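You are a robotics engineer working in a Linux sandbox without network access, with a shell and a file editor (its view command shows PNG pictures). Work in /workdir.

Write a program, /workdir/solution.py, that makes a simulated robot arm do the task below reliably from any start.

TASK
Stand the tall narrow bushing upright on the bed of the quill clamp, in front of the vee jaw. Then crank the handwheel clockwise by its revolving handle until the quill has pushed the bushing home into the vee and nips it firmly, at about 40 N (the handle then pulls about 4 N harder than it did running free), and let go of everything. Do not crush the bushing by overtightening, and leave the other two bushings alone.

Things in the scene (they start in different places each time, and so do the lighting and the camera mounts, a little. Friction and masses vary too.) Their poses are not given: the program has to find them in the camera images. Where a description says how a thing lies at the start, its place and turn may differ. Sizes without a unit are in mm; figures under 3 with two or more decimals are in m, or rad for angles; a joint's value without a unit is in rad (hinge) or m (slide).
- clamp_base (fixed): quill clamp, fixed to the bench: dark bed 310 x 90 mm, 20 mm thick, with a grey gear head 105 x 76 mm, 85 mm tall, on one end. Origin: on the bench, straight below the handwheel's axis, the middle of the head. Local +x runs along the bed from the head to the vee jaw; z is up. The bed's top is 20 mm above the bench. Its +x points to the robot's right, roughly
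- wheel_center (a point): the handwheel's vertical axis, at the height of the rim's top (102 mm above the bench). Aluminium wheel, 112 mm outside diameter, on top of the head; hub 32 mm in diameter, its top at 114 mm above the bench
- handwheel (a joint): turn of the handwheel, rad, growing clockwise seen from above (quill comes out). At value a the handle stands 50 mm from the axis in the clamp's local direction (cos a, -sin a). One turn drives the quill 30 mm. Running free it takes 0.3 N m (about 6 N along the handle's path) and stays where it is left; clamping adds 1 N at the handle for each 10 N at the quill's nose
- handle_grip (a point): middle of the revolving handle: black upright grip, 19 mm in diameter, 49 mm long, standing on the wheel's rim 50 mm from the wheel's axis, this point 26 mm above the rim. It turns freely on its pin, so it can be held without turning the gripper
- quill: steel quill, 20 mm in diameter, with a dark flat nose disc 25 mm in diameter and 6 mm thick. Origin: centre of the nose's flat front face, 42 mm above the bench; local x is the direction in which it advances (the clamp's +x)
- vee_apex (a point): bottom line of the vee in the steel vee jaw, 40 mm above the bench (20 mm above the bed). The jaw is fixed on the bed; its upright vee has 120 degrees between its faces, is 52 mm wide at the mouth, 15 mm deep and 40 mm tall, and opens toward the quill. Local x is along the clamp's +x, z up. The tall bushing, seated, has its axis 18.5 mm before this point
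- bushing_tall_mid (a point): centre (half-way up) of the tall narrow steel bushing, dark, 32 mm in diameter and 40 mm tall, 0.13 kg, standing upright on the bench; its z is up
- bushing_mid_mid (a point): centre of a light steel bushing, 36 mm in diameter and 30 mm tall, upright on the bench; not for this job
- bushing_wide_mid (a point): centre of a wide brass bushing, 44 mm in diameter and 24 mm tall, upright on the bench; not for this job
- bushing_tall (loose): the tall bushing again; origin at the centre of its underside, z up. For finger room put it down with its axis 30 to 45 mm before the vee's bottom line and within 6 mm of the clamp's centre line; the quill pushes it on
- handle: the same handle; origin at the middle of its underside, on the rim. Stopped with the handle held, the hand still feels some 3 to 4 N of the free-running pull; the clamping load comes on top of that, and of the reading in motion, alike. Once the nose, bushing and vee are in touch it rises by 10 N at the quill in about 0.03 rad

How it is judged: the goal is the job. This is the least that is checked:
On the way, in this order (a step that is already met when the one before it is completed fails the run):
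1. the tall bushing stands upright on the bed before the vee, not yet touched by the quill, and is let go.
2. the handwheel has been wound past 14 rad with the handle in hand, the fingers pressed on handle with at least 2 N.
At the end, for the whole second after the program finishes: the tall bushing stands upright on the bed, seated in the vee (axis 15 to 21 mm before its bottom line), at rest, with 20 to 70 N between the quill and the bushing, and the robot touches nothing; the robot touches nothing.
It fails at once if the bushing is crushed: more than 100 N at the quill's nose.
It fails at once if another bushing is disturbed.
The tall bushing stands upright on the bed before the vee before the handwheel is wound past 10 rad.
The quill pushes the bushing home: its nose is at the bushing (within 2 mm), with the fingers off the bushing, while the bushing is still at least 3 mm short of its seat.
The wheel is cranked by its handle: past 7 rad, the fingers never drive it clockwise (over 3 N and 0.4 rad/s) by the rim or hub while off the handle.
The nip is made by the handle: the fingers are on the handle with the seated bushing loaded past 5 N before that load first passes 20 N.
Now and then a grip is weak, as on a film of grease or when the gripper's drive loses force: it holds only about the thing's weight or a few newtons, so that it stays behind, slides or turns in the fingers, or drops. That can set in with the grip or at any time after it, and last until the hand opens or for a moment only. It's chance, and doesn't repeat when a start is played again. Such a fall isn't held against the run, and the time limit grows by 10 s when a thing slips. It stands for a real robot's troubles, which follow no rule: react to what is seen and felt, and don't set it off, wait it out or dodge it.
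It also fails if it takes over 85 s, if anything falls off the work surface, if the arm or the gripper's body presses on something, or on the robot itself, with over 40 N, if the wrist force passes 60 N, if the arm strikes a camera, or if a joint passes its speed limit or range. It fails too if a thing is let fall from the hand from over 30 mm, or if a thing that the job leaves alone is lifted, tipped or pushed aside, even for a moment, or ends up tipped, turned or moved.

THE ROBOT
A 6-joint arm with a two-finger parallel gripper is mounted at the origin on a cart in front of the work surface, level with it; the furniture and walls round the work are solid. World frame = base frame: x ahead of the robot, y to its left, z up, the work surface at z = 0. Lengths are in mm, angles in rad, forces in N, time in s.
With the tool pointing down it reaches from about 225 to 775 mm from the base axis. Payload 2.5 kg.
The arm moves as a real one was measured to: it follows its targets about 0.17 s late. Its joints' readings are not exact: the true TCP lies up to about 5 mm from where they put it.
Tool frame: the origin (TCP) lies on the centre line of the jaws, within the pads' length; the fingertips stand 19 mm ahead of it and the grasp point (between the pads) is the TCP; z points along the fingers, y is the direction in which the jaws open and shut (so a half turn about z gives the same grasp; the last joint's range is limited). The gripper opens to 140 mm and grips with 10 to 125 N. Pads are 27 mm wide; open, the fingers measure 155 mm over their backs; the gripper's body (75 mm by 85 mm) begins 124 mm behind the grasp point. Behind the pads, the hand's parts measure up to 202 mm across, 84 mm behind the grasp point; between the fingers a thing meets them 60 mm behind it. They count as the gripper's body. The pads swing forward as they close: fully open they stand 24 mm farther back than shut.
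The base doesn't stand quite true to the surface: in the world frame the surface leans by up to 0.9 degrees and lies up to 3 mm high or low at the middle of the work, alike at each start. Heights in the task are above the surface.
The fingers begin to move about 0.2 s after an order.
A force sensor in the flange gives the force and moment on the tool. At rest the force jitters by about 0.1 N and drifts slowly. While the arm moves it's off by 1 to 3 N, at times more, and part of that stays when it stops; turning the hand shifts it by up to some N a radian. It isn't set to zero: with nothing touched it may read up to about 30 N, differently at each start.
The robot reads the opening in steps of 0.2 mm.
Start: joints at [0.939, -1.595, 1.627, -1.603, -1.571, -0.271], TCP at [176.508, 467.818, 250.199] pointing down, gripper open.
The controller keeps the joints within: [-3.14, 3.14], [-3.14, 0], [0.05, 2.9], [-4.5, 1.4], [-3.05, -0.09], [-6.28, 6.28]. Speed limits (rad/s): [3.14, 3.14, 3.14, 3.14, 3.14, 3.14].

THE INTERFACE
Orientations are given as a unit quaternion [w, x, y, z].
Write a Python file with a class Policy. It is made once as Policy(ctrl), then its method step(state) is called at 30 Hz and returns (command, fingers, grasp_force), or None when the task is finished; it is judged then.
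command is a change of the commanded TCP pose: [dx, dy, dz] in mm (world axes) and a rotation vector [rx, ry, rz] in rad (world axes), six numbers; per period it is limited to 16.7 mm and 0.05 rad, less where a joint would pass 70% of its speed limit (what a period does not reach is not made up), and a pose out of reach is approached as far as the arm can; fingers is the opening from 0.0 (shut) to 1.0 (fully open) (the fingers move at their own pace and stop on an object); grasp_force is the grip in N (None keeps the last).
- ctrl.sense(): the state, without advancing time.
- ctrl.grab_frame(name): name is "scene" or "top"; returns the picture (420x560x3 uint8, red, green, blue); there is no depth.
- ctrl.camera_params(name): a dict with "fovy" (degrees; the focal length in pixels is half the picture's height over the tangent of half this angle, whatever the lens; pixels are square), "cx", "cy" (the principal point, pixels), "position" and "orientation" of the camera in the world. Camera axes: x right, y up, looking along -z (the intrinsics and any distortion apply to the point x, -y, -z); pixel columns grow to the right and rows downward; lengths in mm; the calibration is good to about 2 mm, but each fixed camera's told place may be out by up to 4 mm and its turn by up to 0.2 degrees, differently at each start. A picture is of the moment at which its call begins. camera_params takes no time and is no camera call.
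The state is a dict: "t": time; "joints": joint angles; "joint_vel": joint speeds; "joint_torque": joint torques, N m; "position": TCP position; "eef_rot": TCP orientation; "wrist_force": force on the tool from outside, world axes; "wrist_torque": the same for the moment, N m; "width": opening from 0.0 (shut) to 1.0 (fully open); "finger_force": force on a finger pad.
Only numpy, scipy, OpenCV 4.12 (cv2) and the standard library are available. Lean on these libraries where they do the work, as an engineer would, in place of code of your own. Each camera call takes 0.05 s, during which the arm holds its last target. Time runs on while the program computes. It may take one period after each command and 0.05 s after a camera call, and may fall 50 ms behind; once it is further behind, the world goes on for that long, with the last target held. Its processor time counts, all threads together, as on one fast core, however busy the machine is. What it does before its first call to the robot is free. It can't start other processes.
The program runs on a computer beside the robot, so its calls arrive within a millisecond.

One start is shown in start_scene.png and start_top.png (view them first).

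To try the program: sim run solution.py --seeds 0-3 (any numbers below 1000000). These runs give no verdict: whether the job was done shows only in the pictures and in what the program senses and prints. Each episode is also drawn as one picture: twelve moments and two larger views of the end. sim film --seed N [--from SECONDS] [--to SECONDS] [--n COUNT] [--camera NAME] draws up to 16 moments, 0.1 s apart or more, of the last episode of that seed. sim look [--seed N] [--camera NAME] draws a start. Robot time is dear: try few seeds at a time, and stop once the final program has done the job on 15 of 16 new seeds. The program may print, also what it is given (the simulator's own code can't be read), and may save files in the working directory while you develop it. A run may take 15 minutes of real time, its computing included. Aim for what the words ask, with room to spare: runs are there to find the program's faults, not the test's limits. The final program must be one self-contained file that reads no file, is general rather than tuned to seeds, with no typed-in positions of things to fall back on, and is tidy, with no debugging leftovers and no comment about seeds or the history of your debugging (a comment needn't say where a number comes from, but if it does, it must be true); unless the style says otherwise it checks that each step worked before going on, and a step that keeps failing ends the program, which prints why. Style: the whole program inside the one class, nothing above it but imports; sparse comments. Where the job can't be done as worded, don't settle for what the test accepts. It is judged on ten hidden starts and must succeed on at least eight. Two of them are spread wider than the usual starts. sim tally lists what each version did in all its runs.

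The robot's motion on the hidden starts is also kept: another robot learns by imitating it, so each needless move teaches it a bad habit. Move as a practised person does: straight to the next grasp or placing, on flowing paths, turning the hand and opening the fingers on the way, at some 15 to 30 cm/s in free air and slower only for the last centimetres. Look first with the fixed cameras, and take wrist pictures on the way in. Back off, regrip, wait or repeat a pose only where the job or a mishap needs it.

View /workdir/start_scene.png

View /workdir/start_top.png

```bash
cd /workdir; ls -la; sim --help; sim run --help; sim look --help; sim film --help; nproc; python3 -c "import numpy,scipy,cv2;print(numpy.__version__,scipy.__version__,cv2.__version__)"; pip list 2>/dev/null
```

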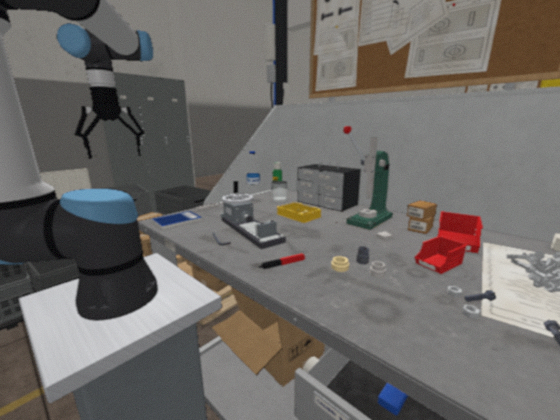

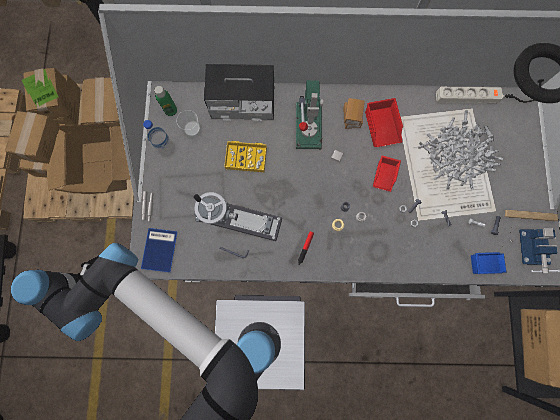

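```text
total 808
drwxr-xr-x  3 agent agent   4096 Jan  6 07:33 .
drwxr-xr-x 23 root  root    4096 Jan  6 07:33 ..
drwxr-xr-x  2 agent agent   4096 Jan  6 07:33 pics
-rw-r--r--  1 agent agent 383205 Jan  1  1970 start_scene.png
-rw-r--r--  1 agent agent 428237 Jan  1  1970 start_top.png
usage: sim [-h] {run,look,film,tally} ...

positional arguments:
  {run,look,film,tally}

options:
  -h, --help            show this help message and exit
usage: sim run [-h] [--seeds SEEDS] [--film] program

positional arguments:
  program

options:
  -h, --help     show this help message and exit
  --seeds SEEDS
  --film
usage: sim look [-h] [--seed SEED] [--camera CAMERA]

options:
  -h, --help       show this help message and exit
  --seed SEED
  --camera CAMERA
usage: sim film [-h] [--seed SEED] [--from START] [--to STOP] [--n N]
                [--camera CAMERA]

options:
  -h, --help       show this help message and exit
  --seed SEED
  --from START
  --to STOP
  --n N
  --camera CAMERA
4
2.3.5 1.16.1 4.12.0
```

```bash
cd /workdir; ls pics; mkdir -p dev; cat > dev/probe.py <<'E'
import numpy as np, cv2, pickle, time, os
class Policy:
    def __init__(s, ctrl):
        s.c=ctrl
        st=ctrl.sense(); print(st)
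        d={'st':st}
        for n in('scene','top'):
            d[n+'_p']=ctrl.camera_params(n); print(d[n+'_p'])
            d[n]=[ctrl.grab_frame(n) for i in range(4)]
        k=len([f for f in os.listdir('/workdir/dev') if f.startswith('s_')])
        pickle.dump(d,open('/workdir/dev/s_%03d.pkl'%k,'wb'))
        print([a for a in dir(ctrl) if not a.startswith('_')])
    def step(s,st): return None
E
sim run dev/probe.py --seeds 0-1; ls dev pics
```

```bash
cd /workdir; python3 -c "
import cv2,numpy as np
a=cv2.imread('start_top.png')[165:275,180:400];b=cv2.imread('start_scene.png')[170:280,200:420]
cv2.imwrite('dev/z.png',np.vstack([cv2.resize(x,None,fx=6,fy=6,interpolation=cv2.INTER_CUBIC) for x in(a,b)]))"
```

View /workdir/dev/z.png

```text
seed 0: ran (1.7 s)
  peaks (forces smoothed over 0.04 s; joint_speed as a share of its limit): {'wrist_N': 0.02, 'joint_speed': 0.0}
  printed:
    {'t': 0.0, 'joints': array([ 0.9387  , -1.5945  ,  1.6272  , -1.6035  , -1.5708  , -0.271308]), 'joint_vel': array([ 0.00031746, -0.00037228, -0.00127082,  0.00046848, -0.00111785,
            0.00024404]), 'joint_torque': array([-1.72382541e-01, -2.26032181e+01, -2.37067210e+01, -2.67483562e+00,
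           -2.37017648e-02,  1.20796932e-02]), 'position': array([176.50830057, 467.81751373, 250.1988611 ]), 'eef_rot': array([1.13373630e-06, 8.22499823e-01, 5.68765366e-01, 2.33684828e-06]), 'wrist_force': array([  6.56991238,  12.20301122, -20.41297285]), 'wrist_torque': array([ 0.29934699, -0.38201808, -0.13105855]), 'finger_force': 0.0, 'width': 0.9999428571428571}
    {'fovy': 73.96145308432716, 'cx': 281.8580846817604, 'cy': 207.53407411946944, 'position': array([-133.63601755, -628.9393522 ,  346.88090179]), 'orientation': array([ 0.73355167,  0.5509284 , -0.2226568 , -0.3298542 ])}
    {'fovy': 53.51465659561434, 'cx': 282.4892335597575, 'cy': 210.61095850379635, 'position': array([ 193.50135357,  -49.19767332, 1525.29569533]), 'orientation': array([ 0.70531788,  0.06728114, -0.0664386 , -0.70255665])}
    ['IKError', 'camera_params', 'grab_frame', 'sense']
seed 1: ran (1.7 s)
  peaks (forces smoothed over 0.04 s; joint_speed as a share of its limit): {'wrist_N': 0.02, 'joint_speed': 0.0}
  printed:
    {'t': 0.0, 'joints': array([ 0.9387  , -1.5945  ,  1.6272  , -1.6035  , -1.5708  , -0.271296]), 'joint_vel': array([-2.53931968e-04,  3.05106017e-05, -1.14895167e-03,  7.77976925e-04,
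            4.72145908e-04,  9.65000217e-04]), 'joint_torque': array([-1.65828863e-01, -2.26428482e+01, -2.36917632e+01, -2.67034747e+00,
            9.69432117e-03,  2.81344126e-02]), 'position': array([176.50830057, 467.81751373, 250.1988611 ]), 'eef_rot': array([1.13372228e-06, 8.22503235e-01, 5.68760431e-01, 2.33685508e-06]), 'wrist_force': array([  1.69999029, -11.93604983,  -5.27192456]), 'wrist_torque': array([-0.12174715,  0.05073924, -0.13979802]), 'finger_force': 0.0, 'width': 0.9999428571428571}
    {'fovy': 73.96145308432716, 'cx': 281.8580846817604, 'cy': 207.53407411946944, 'position': array([-118.29853813, -611.15345486,  351.41680912]), 'orientation': array([ 0.73777293,  0.54509158, -0.23210501, -0.32356381])}
    {'fovy': 53.51465659561434, 'cx': 282.4892335597575, 'cy': 210.61095850379635, 'position': array([ 195.73088431,  -60.63378801, 1522.34741483]), 'orientation': array([-0.69790389, -0.05816426,  0.05976141,  0.71131966])}
    ['IKError', 'camera_params', 'grab_frame', 'sense']
2 run
dev:
probe.py
s_000.pkl
s_001.pkl

pics:
```

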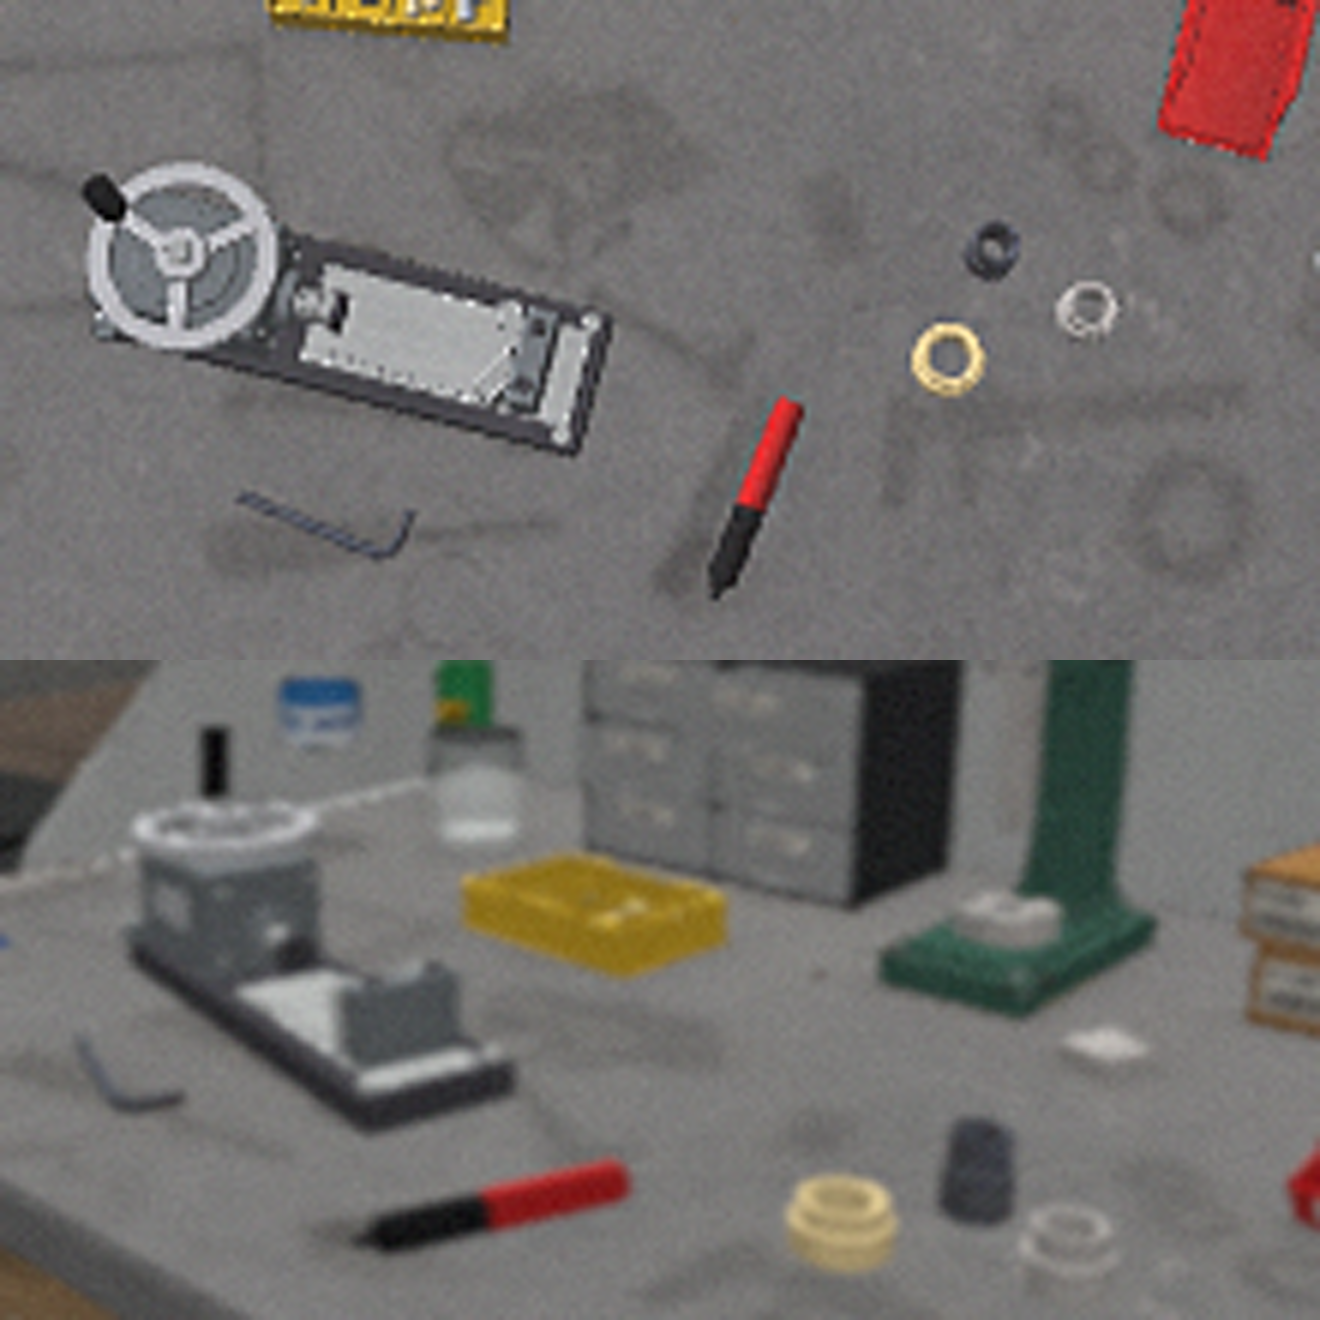

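```bash
cd /workdir; sed -i 's/; print(st)//; s/; print(d\[n+._p.\])//; /dir(ctrl)/d' dev/probe.py; sim run dev/probe.py --seeds 2-23 | grep -c ran; sim look --seed 3; ls pics dev; cat > dev/common.py <<'E'
import numpy as np, cv2, pickle, glob
from scipy.spatial.transform import Rotation as R
def load(k): return pickle.load(open('/workdir/dev/s_%03d.pkl'%k,'rb'))
def proj(p,X):
    f=210/np.tan(np.radians(p['fovy'])/2)
    r=R.from_quat(p['orientation'],scalar_first=True).as_matrix()
    c=(np.asarray(X,float)-p['position'])@r
    return np.stack([p['cx']+f*c[...,0]/-c[...,2],p['cy']+f*c[...,1]/c[...,2]],-1)
def ortho(im,p,z,xr=(250,700),yr=(-500,400),s=1.):
    x=np.arange(xr[1],xr[0],-s);y=np.arange(yr[1],yr[0],-s)
    X,Y=np.meshgrid(x,y,indexing='ij')
    uv=proj(p,np.stack([X,Y,X*0+z],-1)).astype(np.float32)
    return cv2.remap(im,uv[...,0],uv[...,1],cv2.INTER_CUBIC)
E
cd dev; python3 -c "
from common import *
L=[ortho(load(k)['top'][0],load(k)['top_p'],20,s=1.8) for k in range(24)]
cv2.imwrite('z.png',np.vstack([np.hstack(L[i*4:i*4+4]) for i in range(6)])[...,::-1])
L=[load(k)['scene'][0][130:330,130:480] for k in range(24)]
cv2.imwrite('z2.png',cv2.resize(np.vstack([np.hstack(L[i*4:i*4+4]) for i in range(6)])[...,::-1],None,fx=1.4,fy=1.4))
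"
```

View /workdir/dev/z.png

View /workdir/dev/z2.png

```text
22
picture: /workdir/pics/look_1.png
dev:
probe.py
s_000.pkl
s_001.pkl
s_002.pkl
s_003.pkl
s_004.pkl
s_005.pkl
s_006.pkl
s_007.pkl
s_008.pkl
s_009.pkl
s_010.pkl
s_011.pkl
s_012.pkl
s_013.pkl
s_014.pkl
s_015.pkl
s_016.pkl
s_017.pkl
s_018.pkl
s_019.pkl
s_020.pkl
s_021.pkl
s_022.pkl
s_023.pkl
z.png

pics:
look_1.png
```

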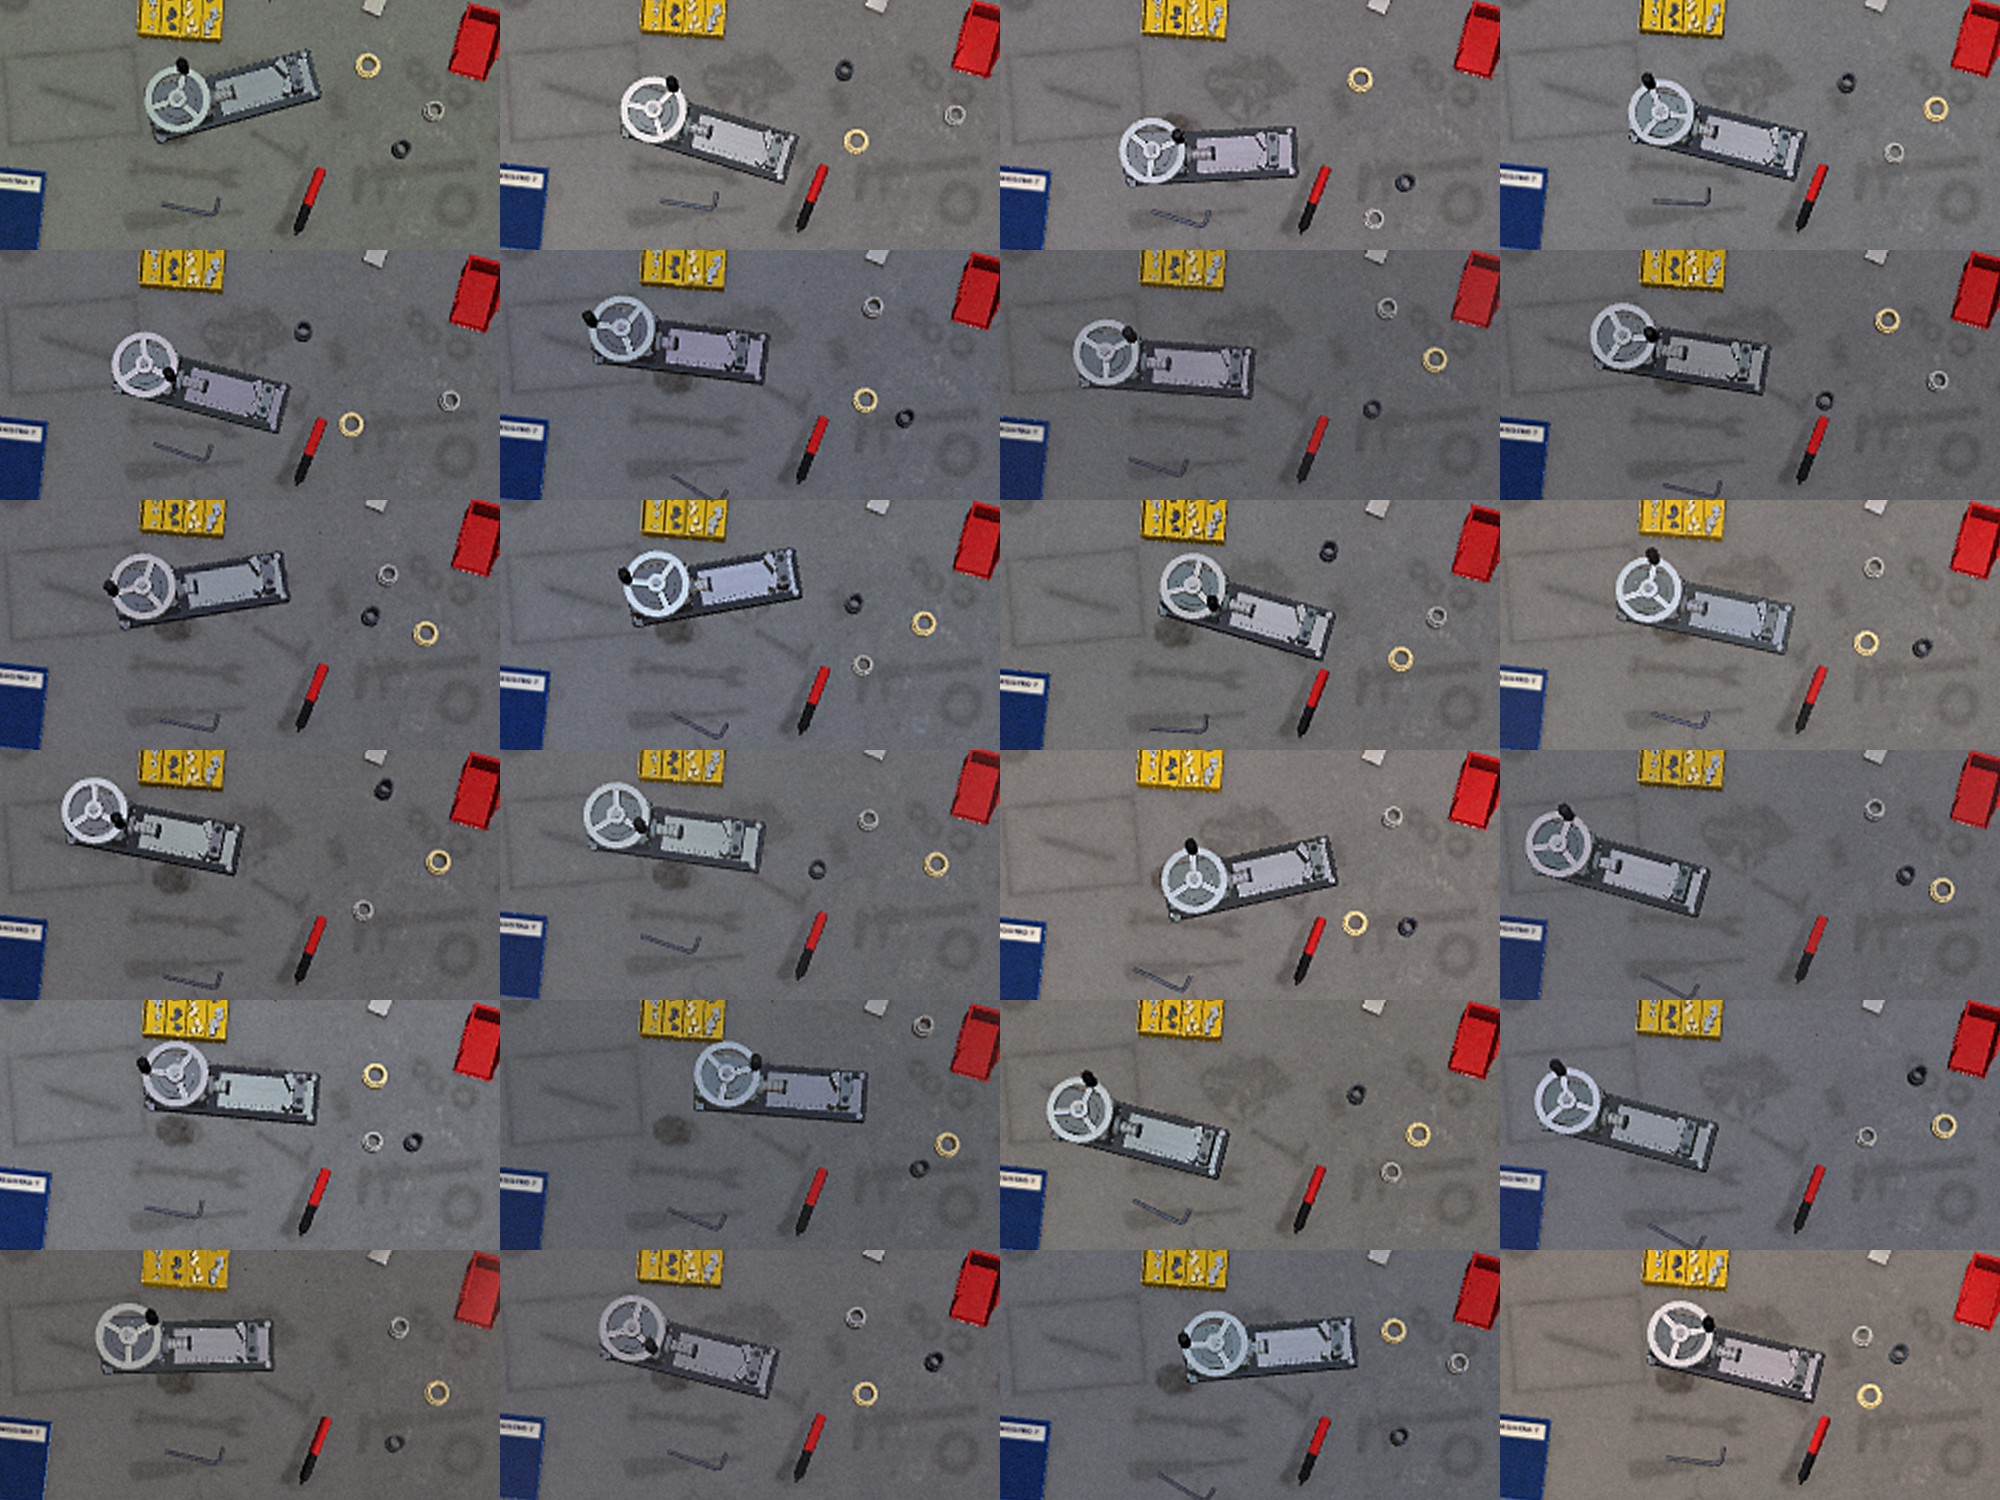

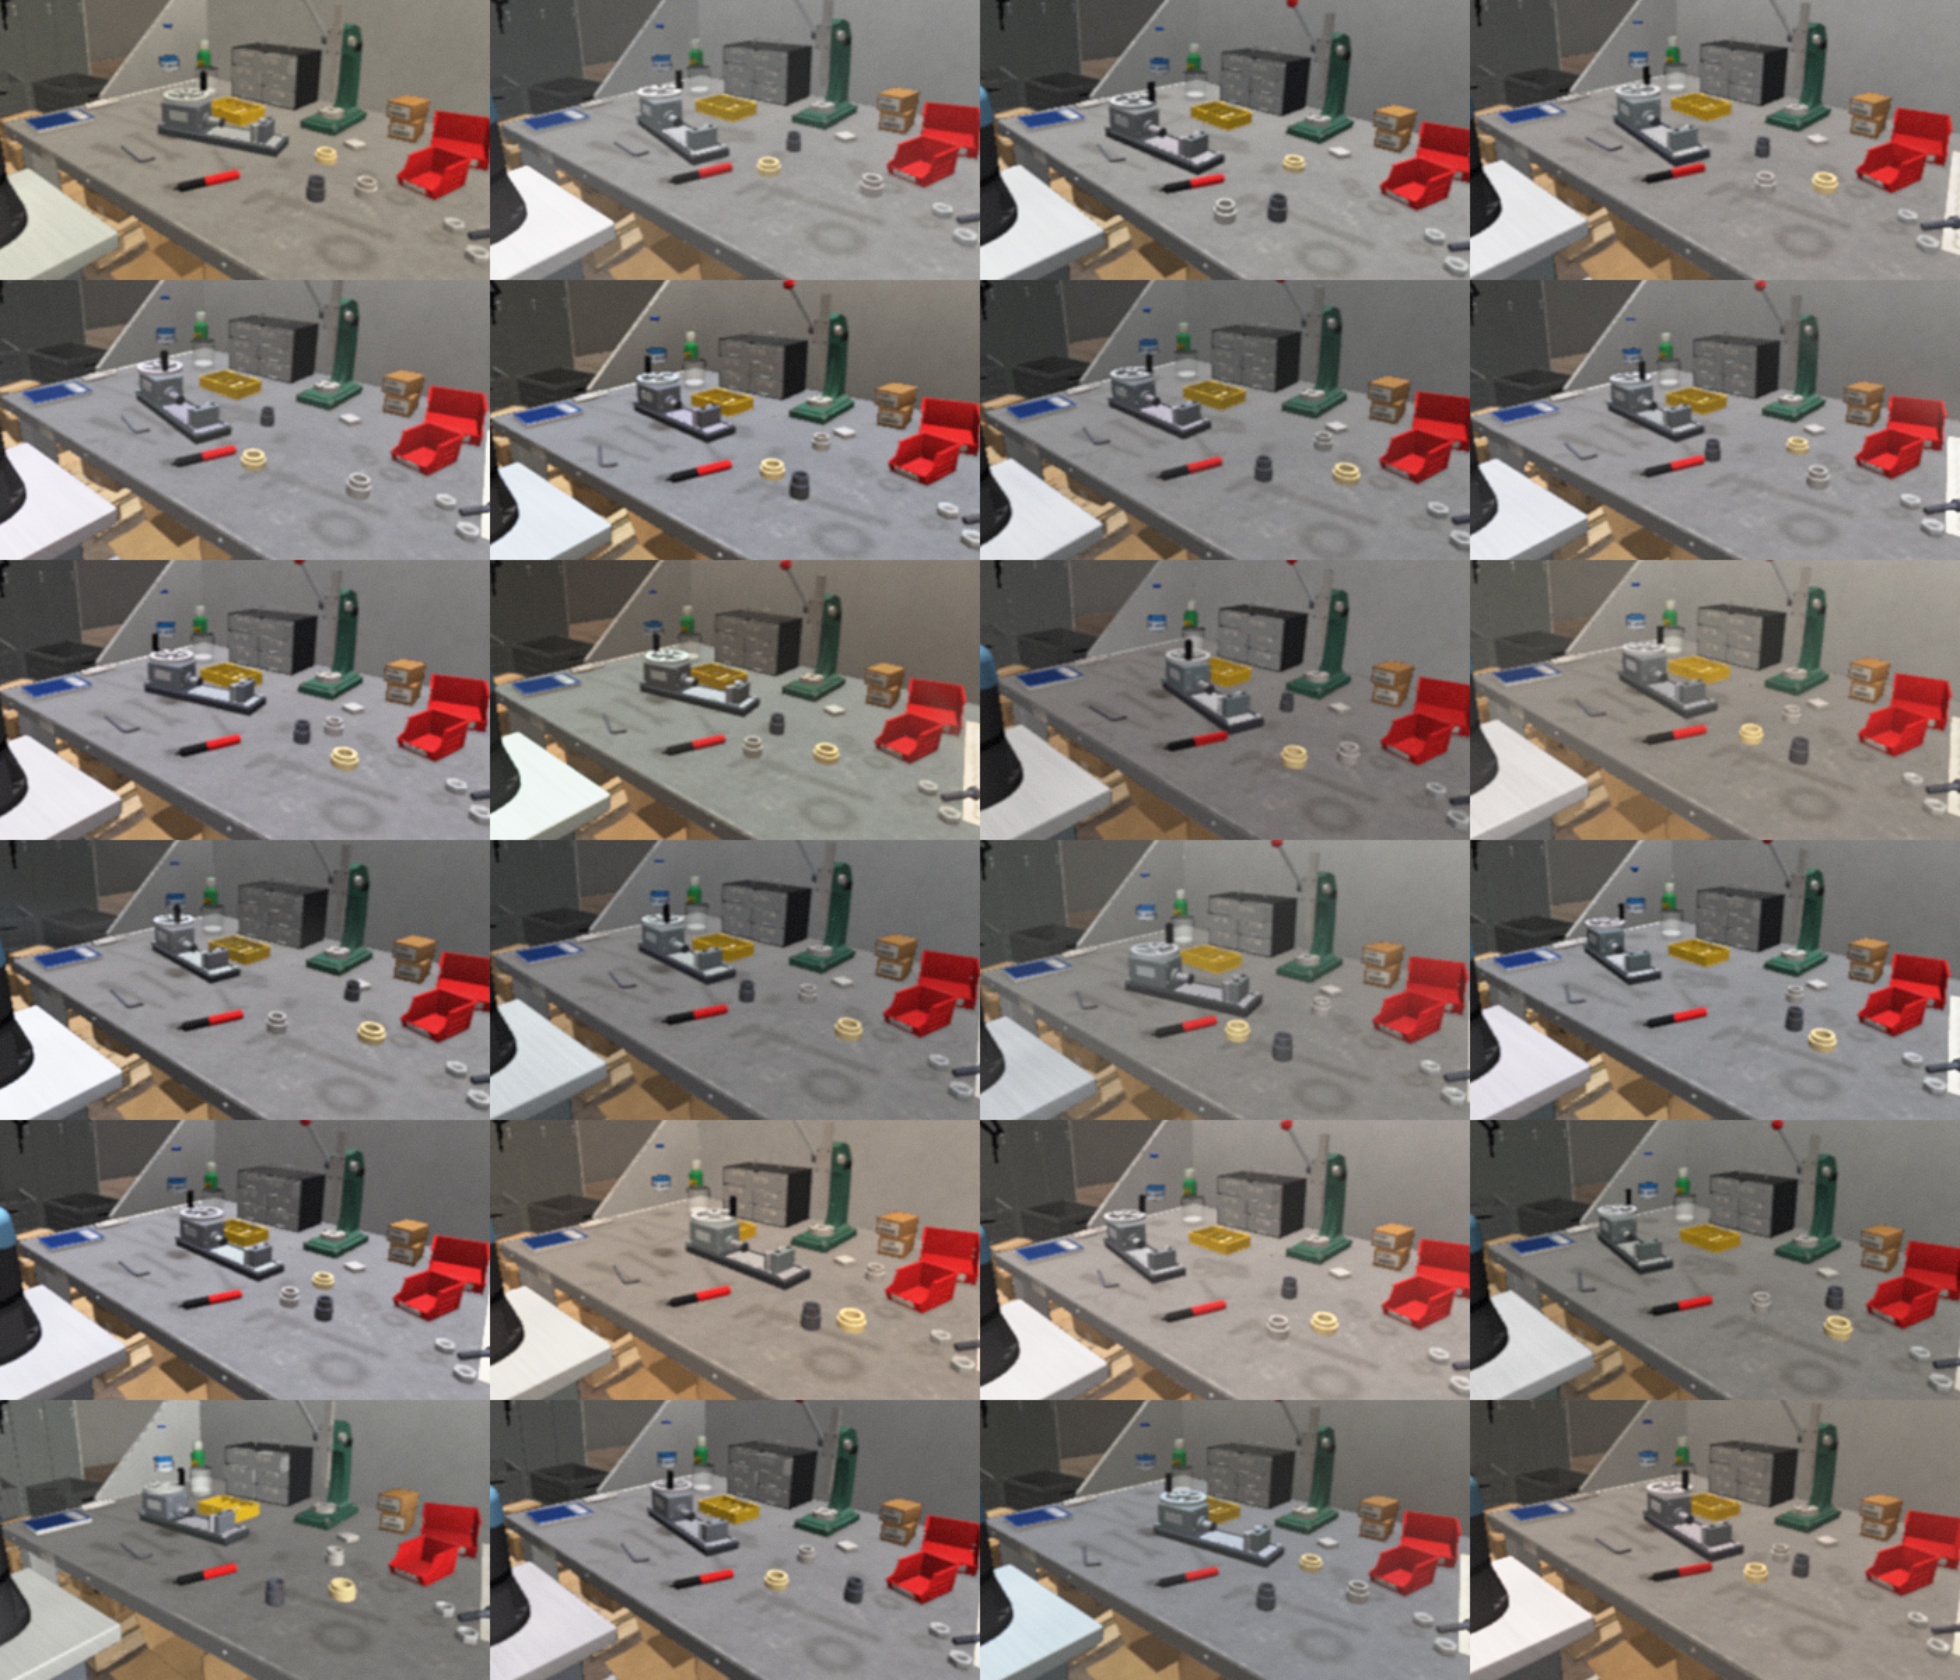

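```bash
cd /workdir/dev; cat > avg.py <<'E'
from common import *
from scipy.ndimage import map_coordinates as mc
from scipy.optimize import minimize
def gray(d,n='top'): return np.mean(d[n],0).astype(np.float32)
def samp(g,p,X):
    uv=proj(p,X); return mc(g,[uv[...,1],uv[...,0]],order=3,prefilter=False)
def l2w(q,P):
    c,s=np.cos(q[2]),np.sin(q[2]); P=np.asarray(P,float)
    return np.stack([q[0]+c*P[...,0]-s*P[...,1],q[1]+s*P[...,0]+c*P[...,1],P[...,2]],-1)
th=np.linspace(0,2*np.pi,72,endpoint=False)
def ring(r,z): return np.c_[r*np.cos(th),r*np.sin(th),th*0+z]
Q=[]
for k in range(24):
    d=load(k);g=gray(d).mean(2);p=d['top_p']
    o=ortho(g,p,102,s=2)
    yy,xx=np.mgrid[-32:33,-32:33]*2;r=np.hypot(xx,yy)
    T=((r>45)&(r<56)).astype(np.float32)
    m=cv2.matchTemplate(o,T,cv2.TM_CCOEFF_NORMED);i,j=np.unravel_index(m.argmax(),m.shape)
    c=np.array([700-2*(i+32),400-2*(j+32.)])
    f=lambda c:-(samp(g,p,ring(53,101)+[*c,0])+samp(g,p,ring(47,101)+[*c,0])).mean()
    c=minimize(f,c,method='Nelder-Mead',options=dict(initial_simplex=c+np.array([[0,0],[1,0],[0,1]]))).x
    xs=np.arange(90,240,2.)
    def f(a): return sum(w*samp(g,p,l2w([*c,a],np.c_[xs,xs*0+y,xs*0+20])).mean() for y,w in((33,1),(-33,1),(26,-1),(-26,-1)))
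    A=np.radians(np.arange(-130,-50,.1));a=A[np.argmin([f(a) for a in A])]
    print(k,c.round(1),np.degrees(a).round(1),m.max());Q.append([*c,a])
np.save('Q.npy',Q)
out=[]
for z in(20,60,102):
    X,Y=np.meshgrid(np.arange(-80,280,.25),np.arange(65,-65,-.25));acc=0
    for k in range(24):
        d=load(k);uv=proj(d['top_p'],l2w(Q[k],np.stack([X,Y,X*0+z],-1))).astype(np.float32)
        acc=acc+cv2.remap(gray(d),uv[...,0],uv[...,1],cv2.INTER_CUBIC)/24
    acc=np.clip(acc*1.3,0,255).astype(np.uint8)[...,::-1].copy()
    np.save('avg%d.npy'%z,acc)
    for x in range(-80,280,20): cv2.line(acc,((x+80)*4,0),((x+80)*4,20),(0,0,255));cv2.putText(acc,str(x),((x+80)*4,35),0,.5,(0,255,255))
    for y in range(-60,61,10): cv2.line(acc,(1420,(65-y)*4),(1440,(65-y)*4),(0,0,255))
    out.append(acc)
cv2.imwrite('z.png',np.vstack(out))
E
python3 avg.py
```

View /workdir/dev/z.png

View /workdir/pics/look_1.png

```text
0 [504.8  73.8] -75.2 0.5575714
1 [486.8 115.2] -107.1 0.55846727
2 [417.2 116.7] -87.4 0.5268989
3 [481.7 101.5] -104.4 0.5344247
4 [478.4 129.3] -104.9 0.5456023
5 [538.9 168.6] -98.0 0.553399
6 [498.9 194.7] -94.7 0.5227874
7 [527.2 167.1] -99.8 0.5236632
8 [525.2 132.5] -81.1 0.53635186
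9 [529.6 109.6] -80.7 0.59566206
10 [526.2  47.3] -106.8 0.5428689
11 [520.8 122.8] -102.5 0.5868235
12 [570.1 214.9] -101.7 0.5961022
13 [562.4 176.8] -98.6 0.586372
14 [450.7  44.6] -78.0 0.5607222
15 [512.  275.6] -105.9 0.5439938
16 [547.1  76.8] -95.9 0.5062197
17 [547.5 -10.5] -95.3 0.5205057
18 [485.3 240.3] -104.8 0.5412735
19 [501.2 261. ] -105.4 0.5760121
20 [527.4 157.7] -89.6 0.5006376
21 [540.8 150.4] -104.8 0.555251
22 [515.1   9. ] -85.3 0.50251204
23 [530.4  69.3] -104.0 0.55452055
```

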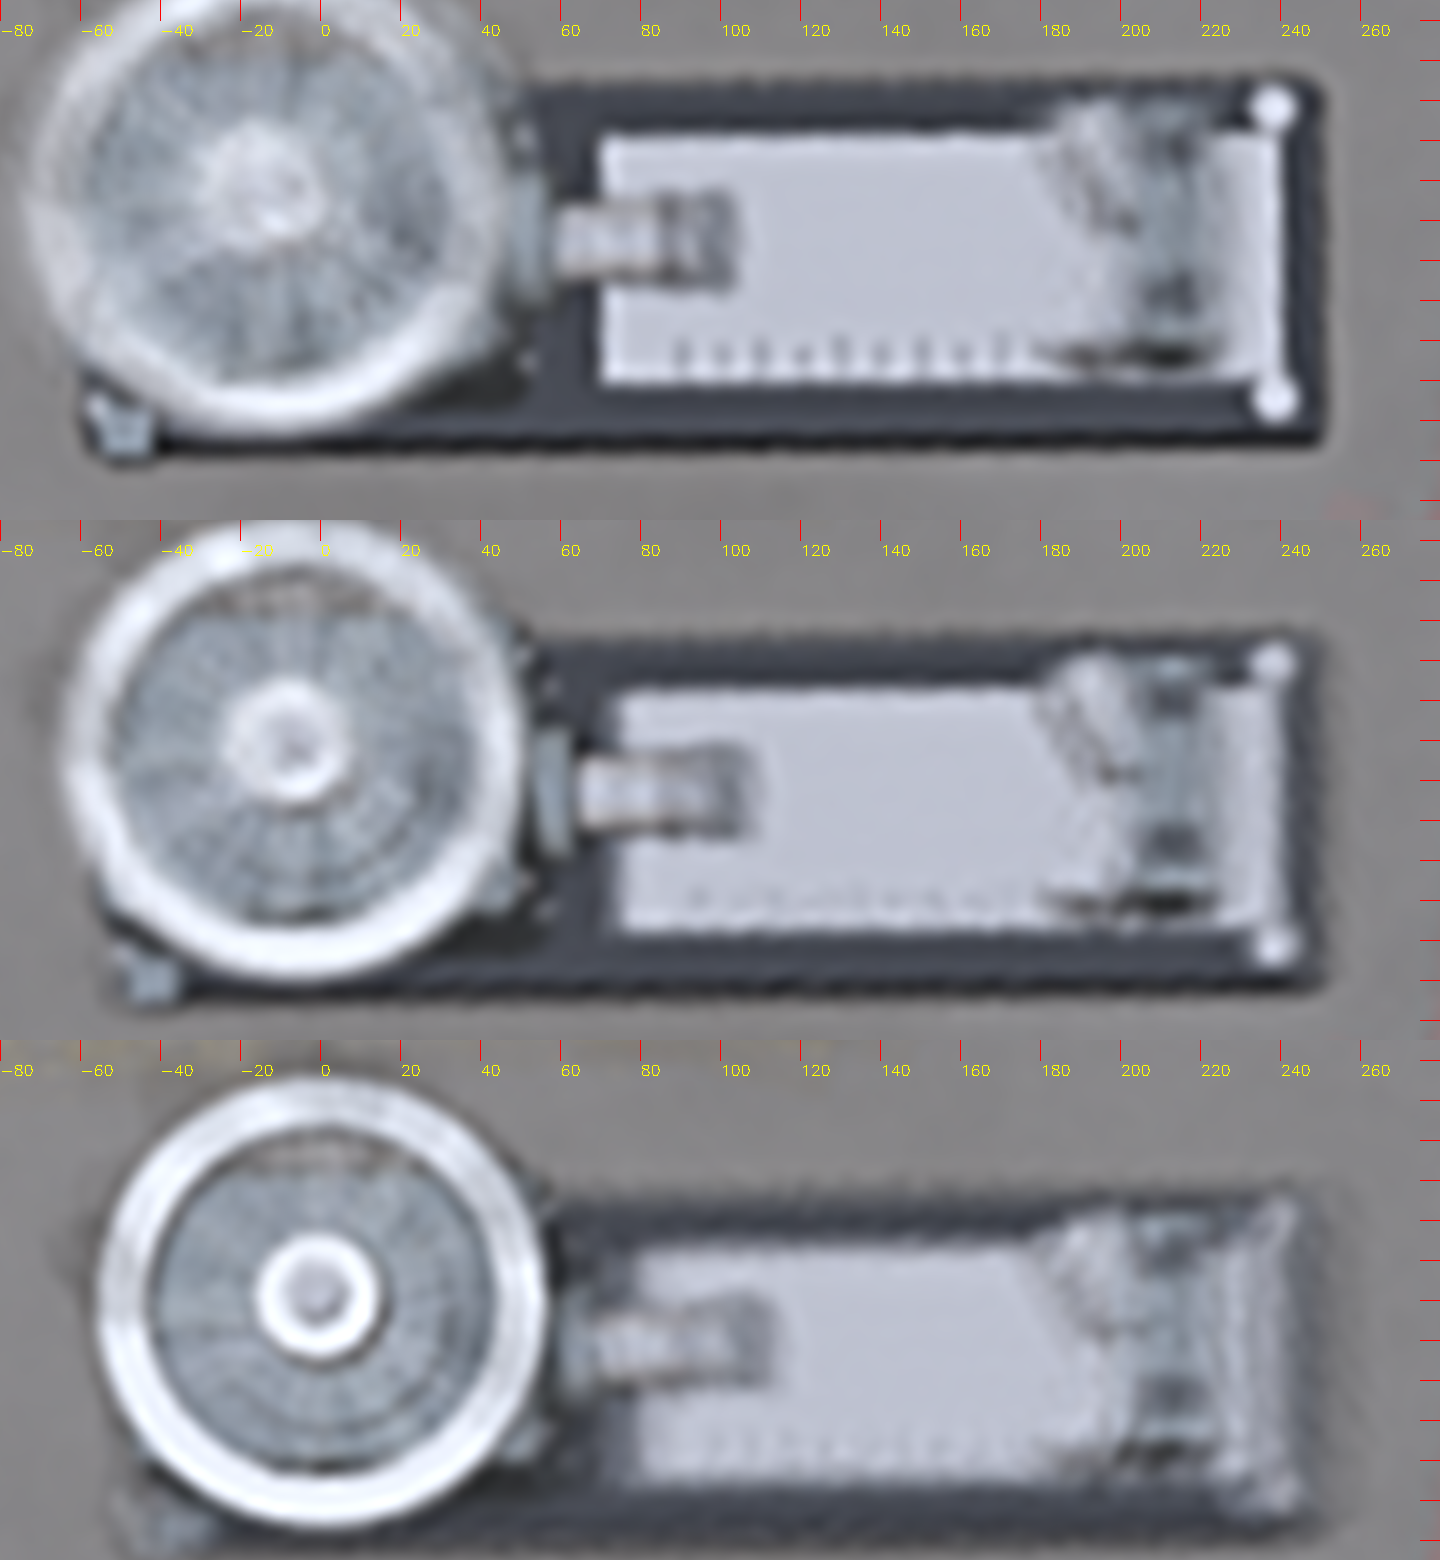

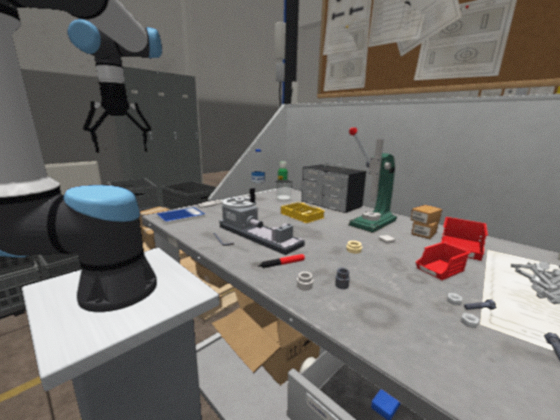

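```bash
cd /workdir/dev; cat > p2.py <<'E'
from common import *
from scipy.ndimage import map_coordinates as mc
from scipy.optimize import minimize
def gray(d,n='top'): return np.mean(d[n],0).astype(np.float32)
def samp(g,p,X):
    uv=proj(p,X); return mc(g,[uv[...,1],uv[...,0]],order=3,prefilter=False)
def l2w(q,P):
    c,s=np.cos(q[2]),np.sin(q[2]); P=np.asarray(P,float)
    return np.stack([q[0]+c*P[...,0]-s*P[...,1],q[1]+s*P[...,0]+c*P[...,1],P[...,2]],-1)
Q=np.load('Q.npy')
rows=[];L=[];L2=[];L3=[]
for k in range(24):
    d=load(k);g=gray(d).mean(2);p=d['top_p'];q=Q[k]
    A=np.radians(np.arange(0,360,1.))
    v=sum(samp(g,p,l2w(q,np.c_[(50+dr)*np.cos(A+da),-(50+dr)*np.sin(A+da),A*0+z])) for z in(115,130,145) for dr,da in((0,0),(0,.13),(0,-.13),(6,0),(-6,0)))
    a=A[v.argmin()]
    if a<2:a+=2*np.pi
    xs=np.arange(70,130,.2)
    pr=sum(samp(g,p,l2w(q,np.c_[xs,xs*0+y,xs*0+42+np.sqrt(12.5**2-y*y)])) for y in(-6,-3,0,3,6))
    n=xs[pr.argmin()]
    print(k,round(a,2),round(n,1),round(n+3-a*30/2/np.pi,1))
    o=ortho(g,p,25,xr=(300,700),yr=(-480,-80),s=2)
    yy,xx=np.mgrid[-14:15,-14:15]*2;r=np.hypot(xx,yy)
    T=-((r>8)&(r<17)).astype(np.float32)
    m=cv2.matchTemplate(o,T,cv2.TM_CCOEFF_NORMED);i,j=np.unravel_index(m.argmax(),m.shape)
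    b=np.array([700-2*(i+14),-80-2*(j+14.),20]);print('   ',b,m.max())
    for n,LL in(('top',L),('scene',L2)):
        uv=proj(d[n+'_p'],b);im=cv2.getRectSubPix(gray(d,n),(22,22),tuple(uv));im=cv2.resize(im*1.6,None,fx=10,fy=10,interpolation=cv2.INTER_CUBIC);cv2.circle(im,(110,110),2,(255,0,0));LL.append(im)
cv2.imwrite('z.png',np.vstack([np.hstack(X[i*8:i*8+8]) for X in(L,L2) for i in range(3)])[...,::-1])
E
python3 p2.py
```

View /workdir/dev/z.png

```text
0 5.2 96.2 74.4
    [ 432. -320.   20.] 0.82413507
1 5.2 98.8 77.0
    [ 572. -218.   20.] 0.82519436
2 5.97 101.6 76.1
    [ 370. -328.   20.] 0.81035703
3 4.1 94.2 77.6
    [ 548. -222.   20.] 0.7895755
4 6.49 105.0 77.0
    [ 552. -144.   20.] 0.8242797
5 3.18 89.8 77.6
    [ 396. -328.   20.] 0.8138575
6 5.76 102.0 77.5
    [ 412. -268.   20.] 0.8229543
7 6.21 103.6 76.9
    [ 428. -184.   20.] 0.8584486
8 3.05 87.6 76.0
    [ 490. -266.   20.] 0.81347454
9 3.4 88.2 75.0
    [ 512. -236.   20.] 0.7893037
10 6.77 105.6 76.3
    [ 606. -190.   20.] 0.79471093
11 4.71 96.6 77.1
    [ 434. -358.   20.] 0.8295852
12 6.58 106.2 77.8
    [ 626. -290.   20.] 0.7771573
13 6.63 106.8 78.1
    [ 484. -170.   20.] 0.86061424
14 4.87 95.2 75.0
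    [ 382. -330.   20.] 0.80527127
15 4.87 99.4 79.2
    [ 474. -328.   20.] 0.81847733
16 3.14 88.2 76.2
    [ 444. -342.   20.] 0.8063075
17 5.99 100.4 74.8
    [ 396. -354.   20.] 0.8116458
18 4.94 99.0 78.4
    [ 528. -240.   20.] 0.81172234
19 4.26 96.4 79.1
    [ 562. -350.   20.] 0.7692617
20 5.78 100.2 75.6
    [ 352. -308.   20.] 0.80472714
21 6.82 107.4 77.8
    [ 498. -380.   20.] 0.7904986
22 3.16 87.0 74.9
    [ 364. -316.   20.] 0.8223215
23 5.88 101.8 76.7
    [ 512. -316.   20.] 0.7767059
[ WARN:0@0.726] global loadsave.cpp:1063 imwrite_ Unsupported depth image for selected encoder is fallbacked to CV_8U.
```

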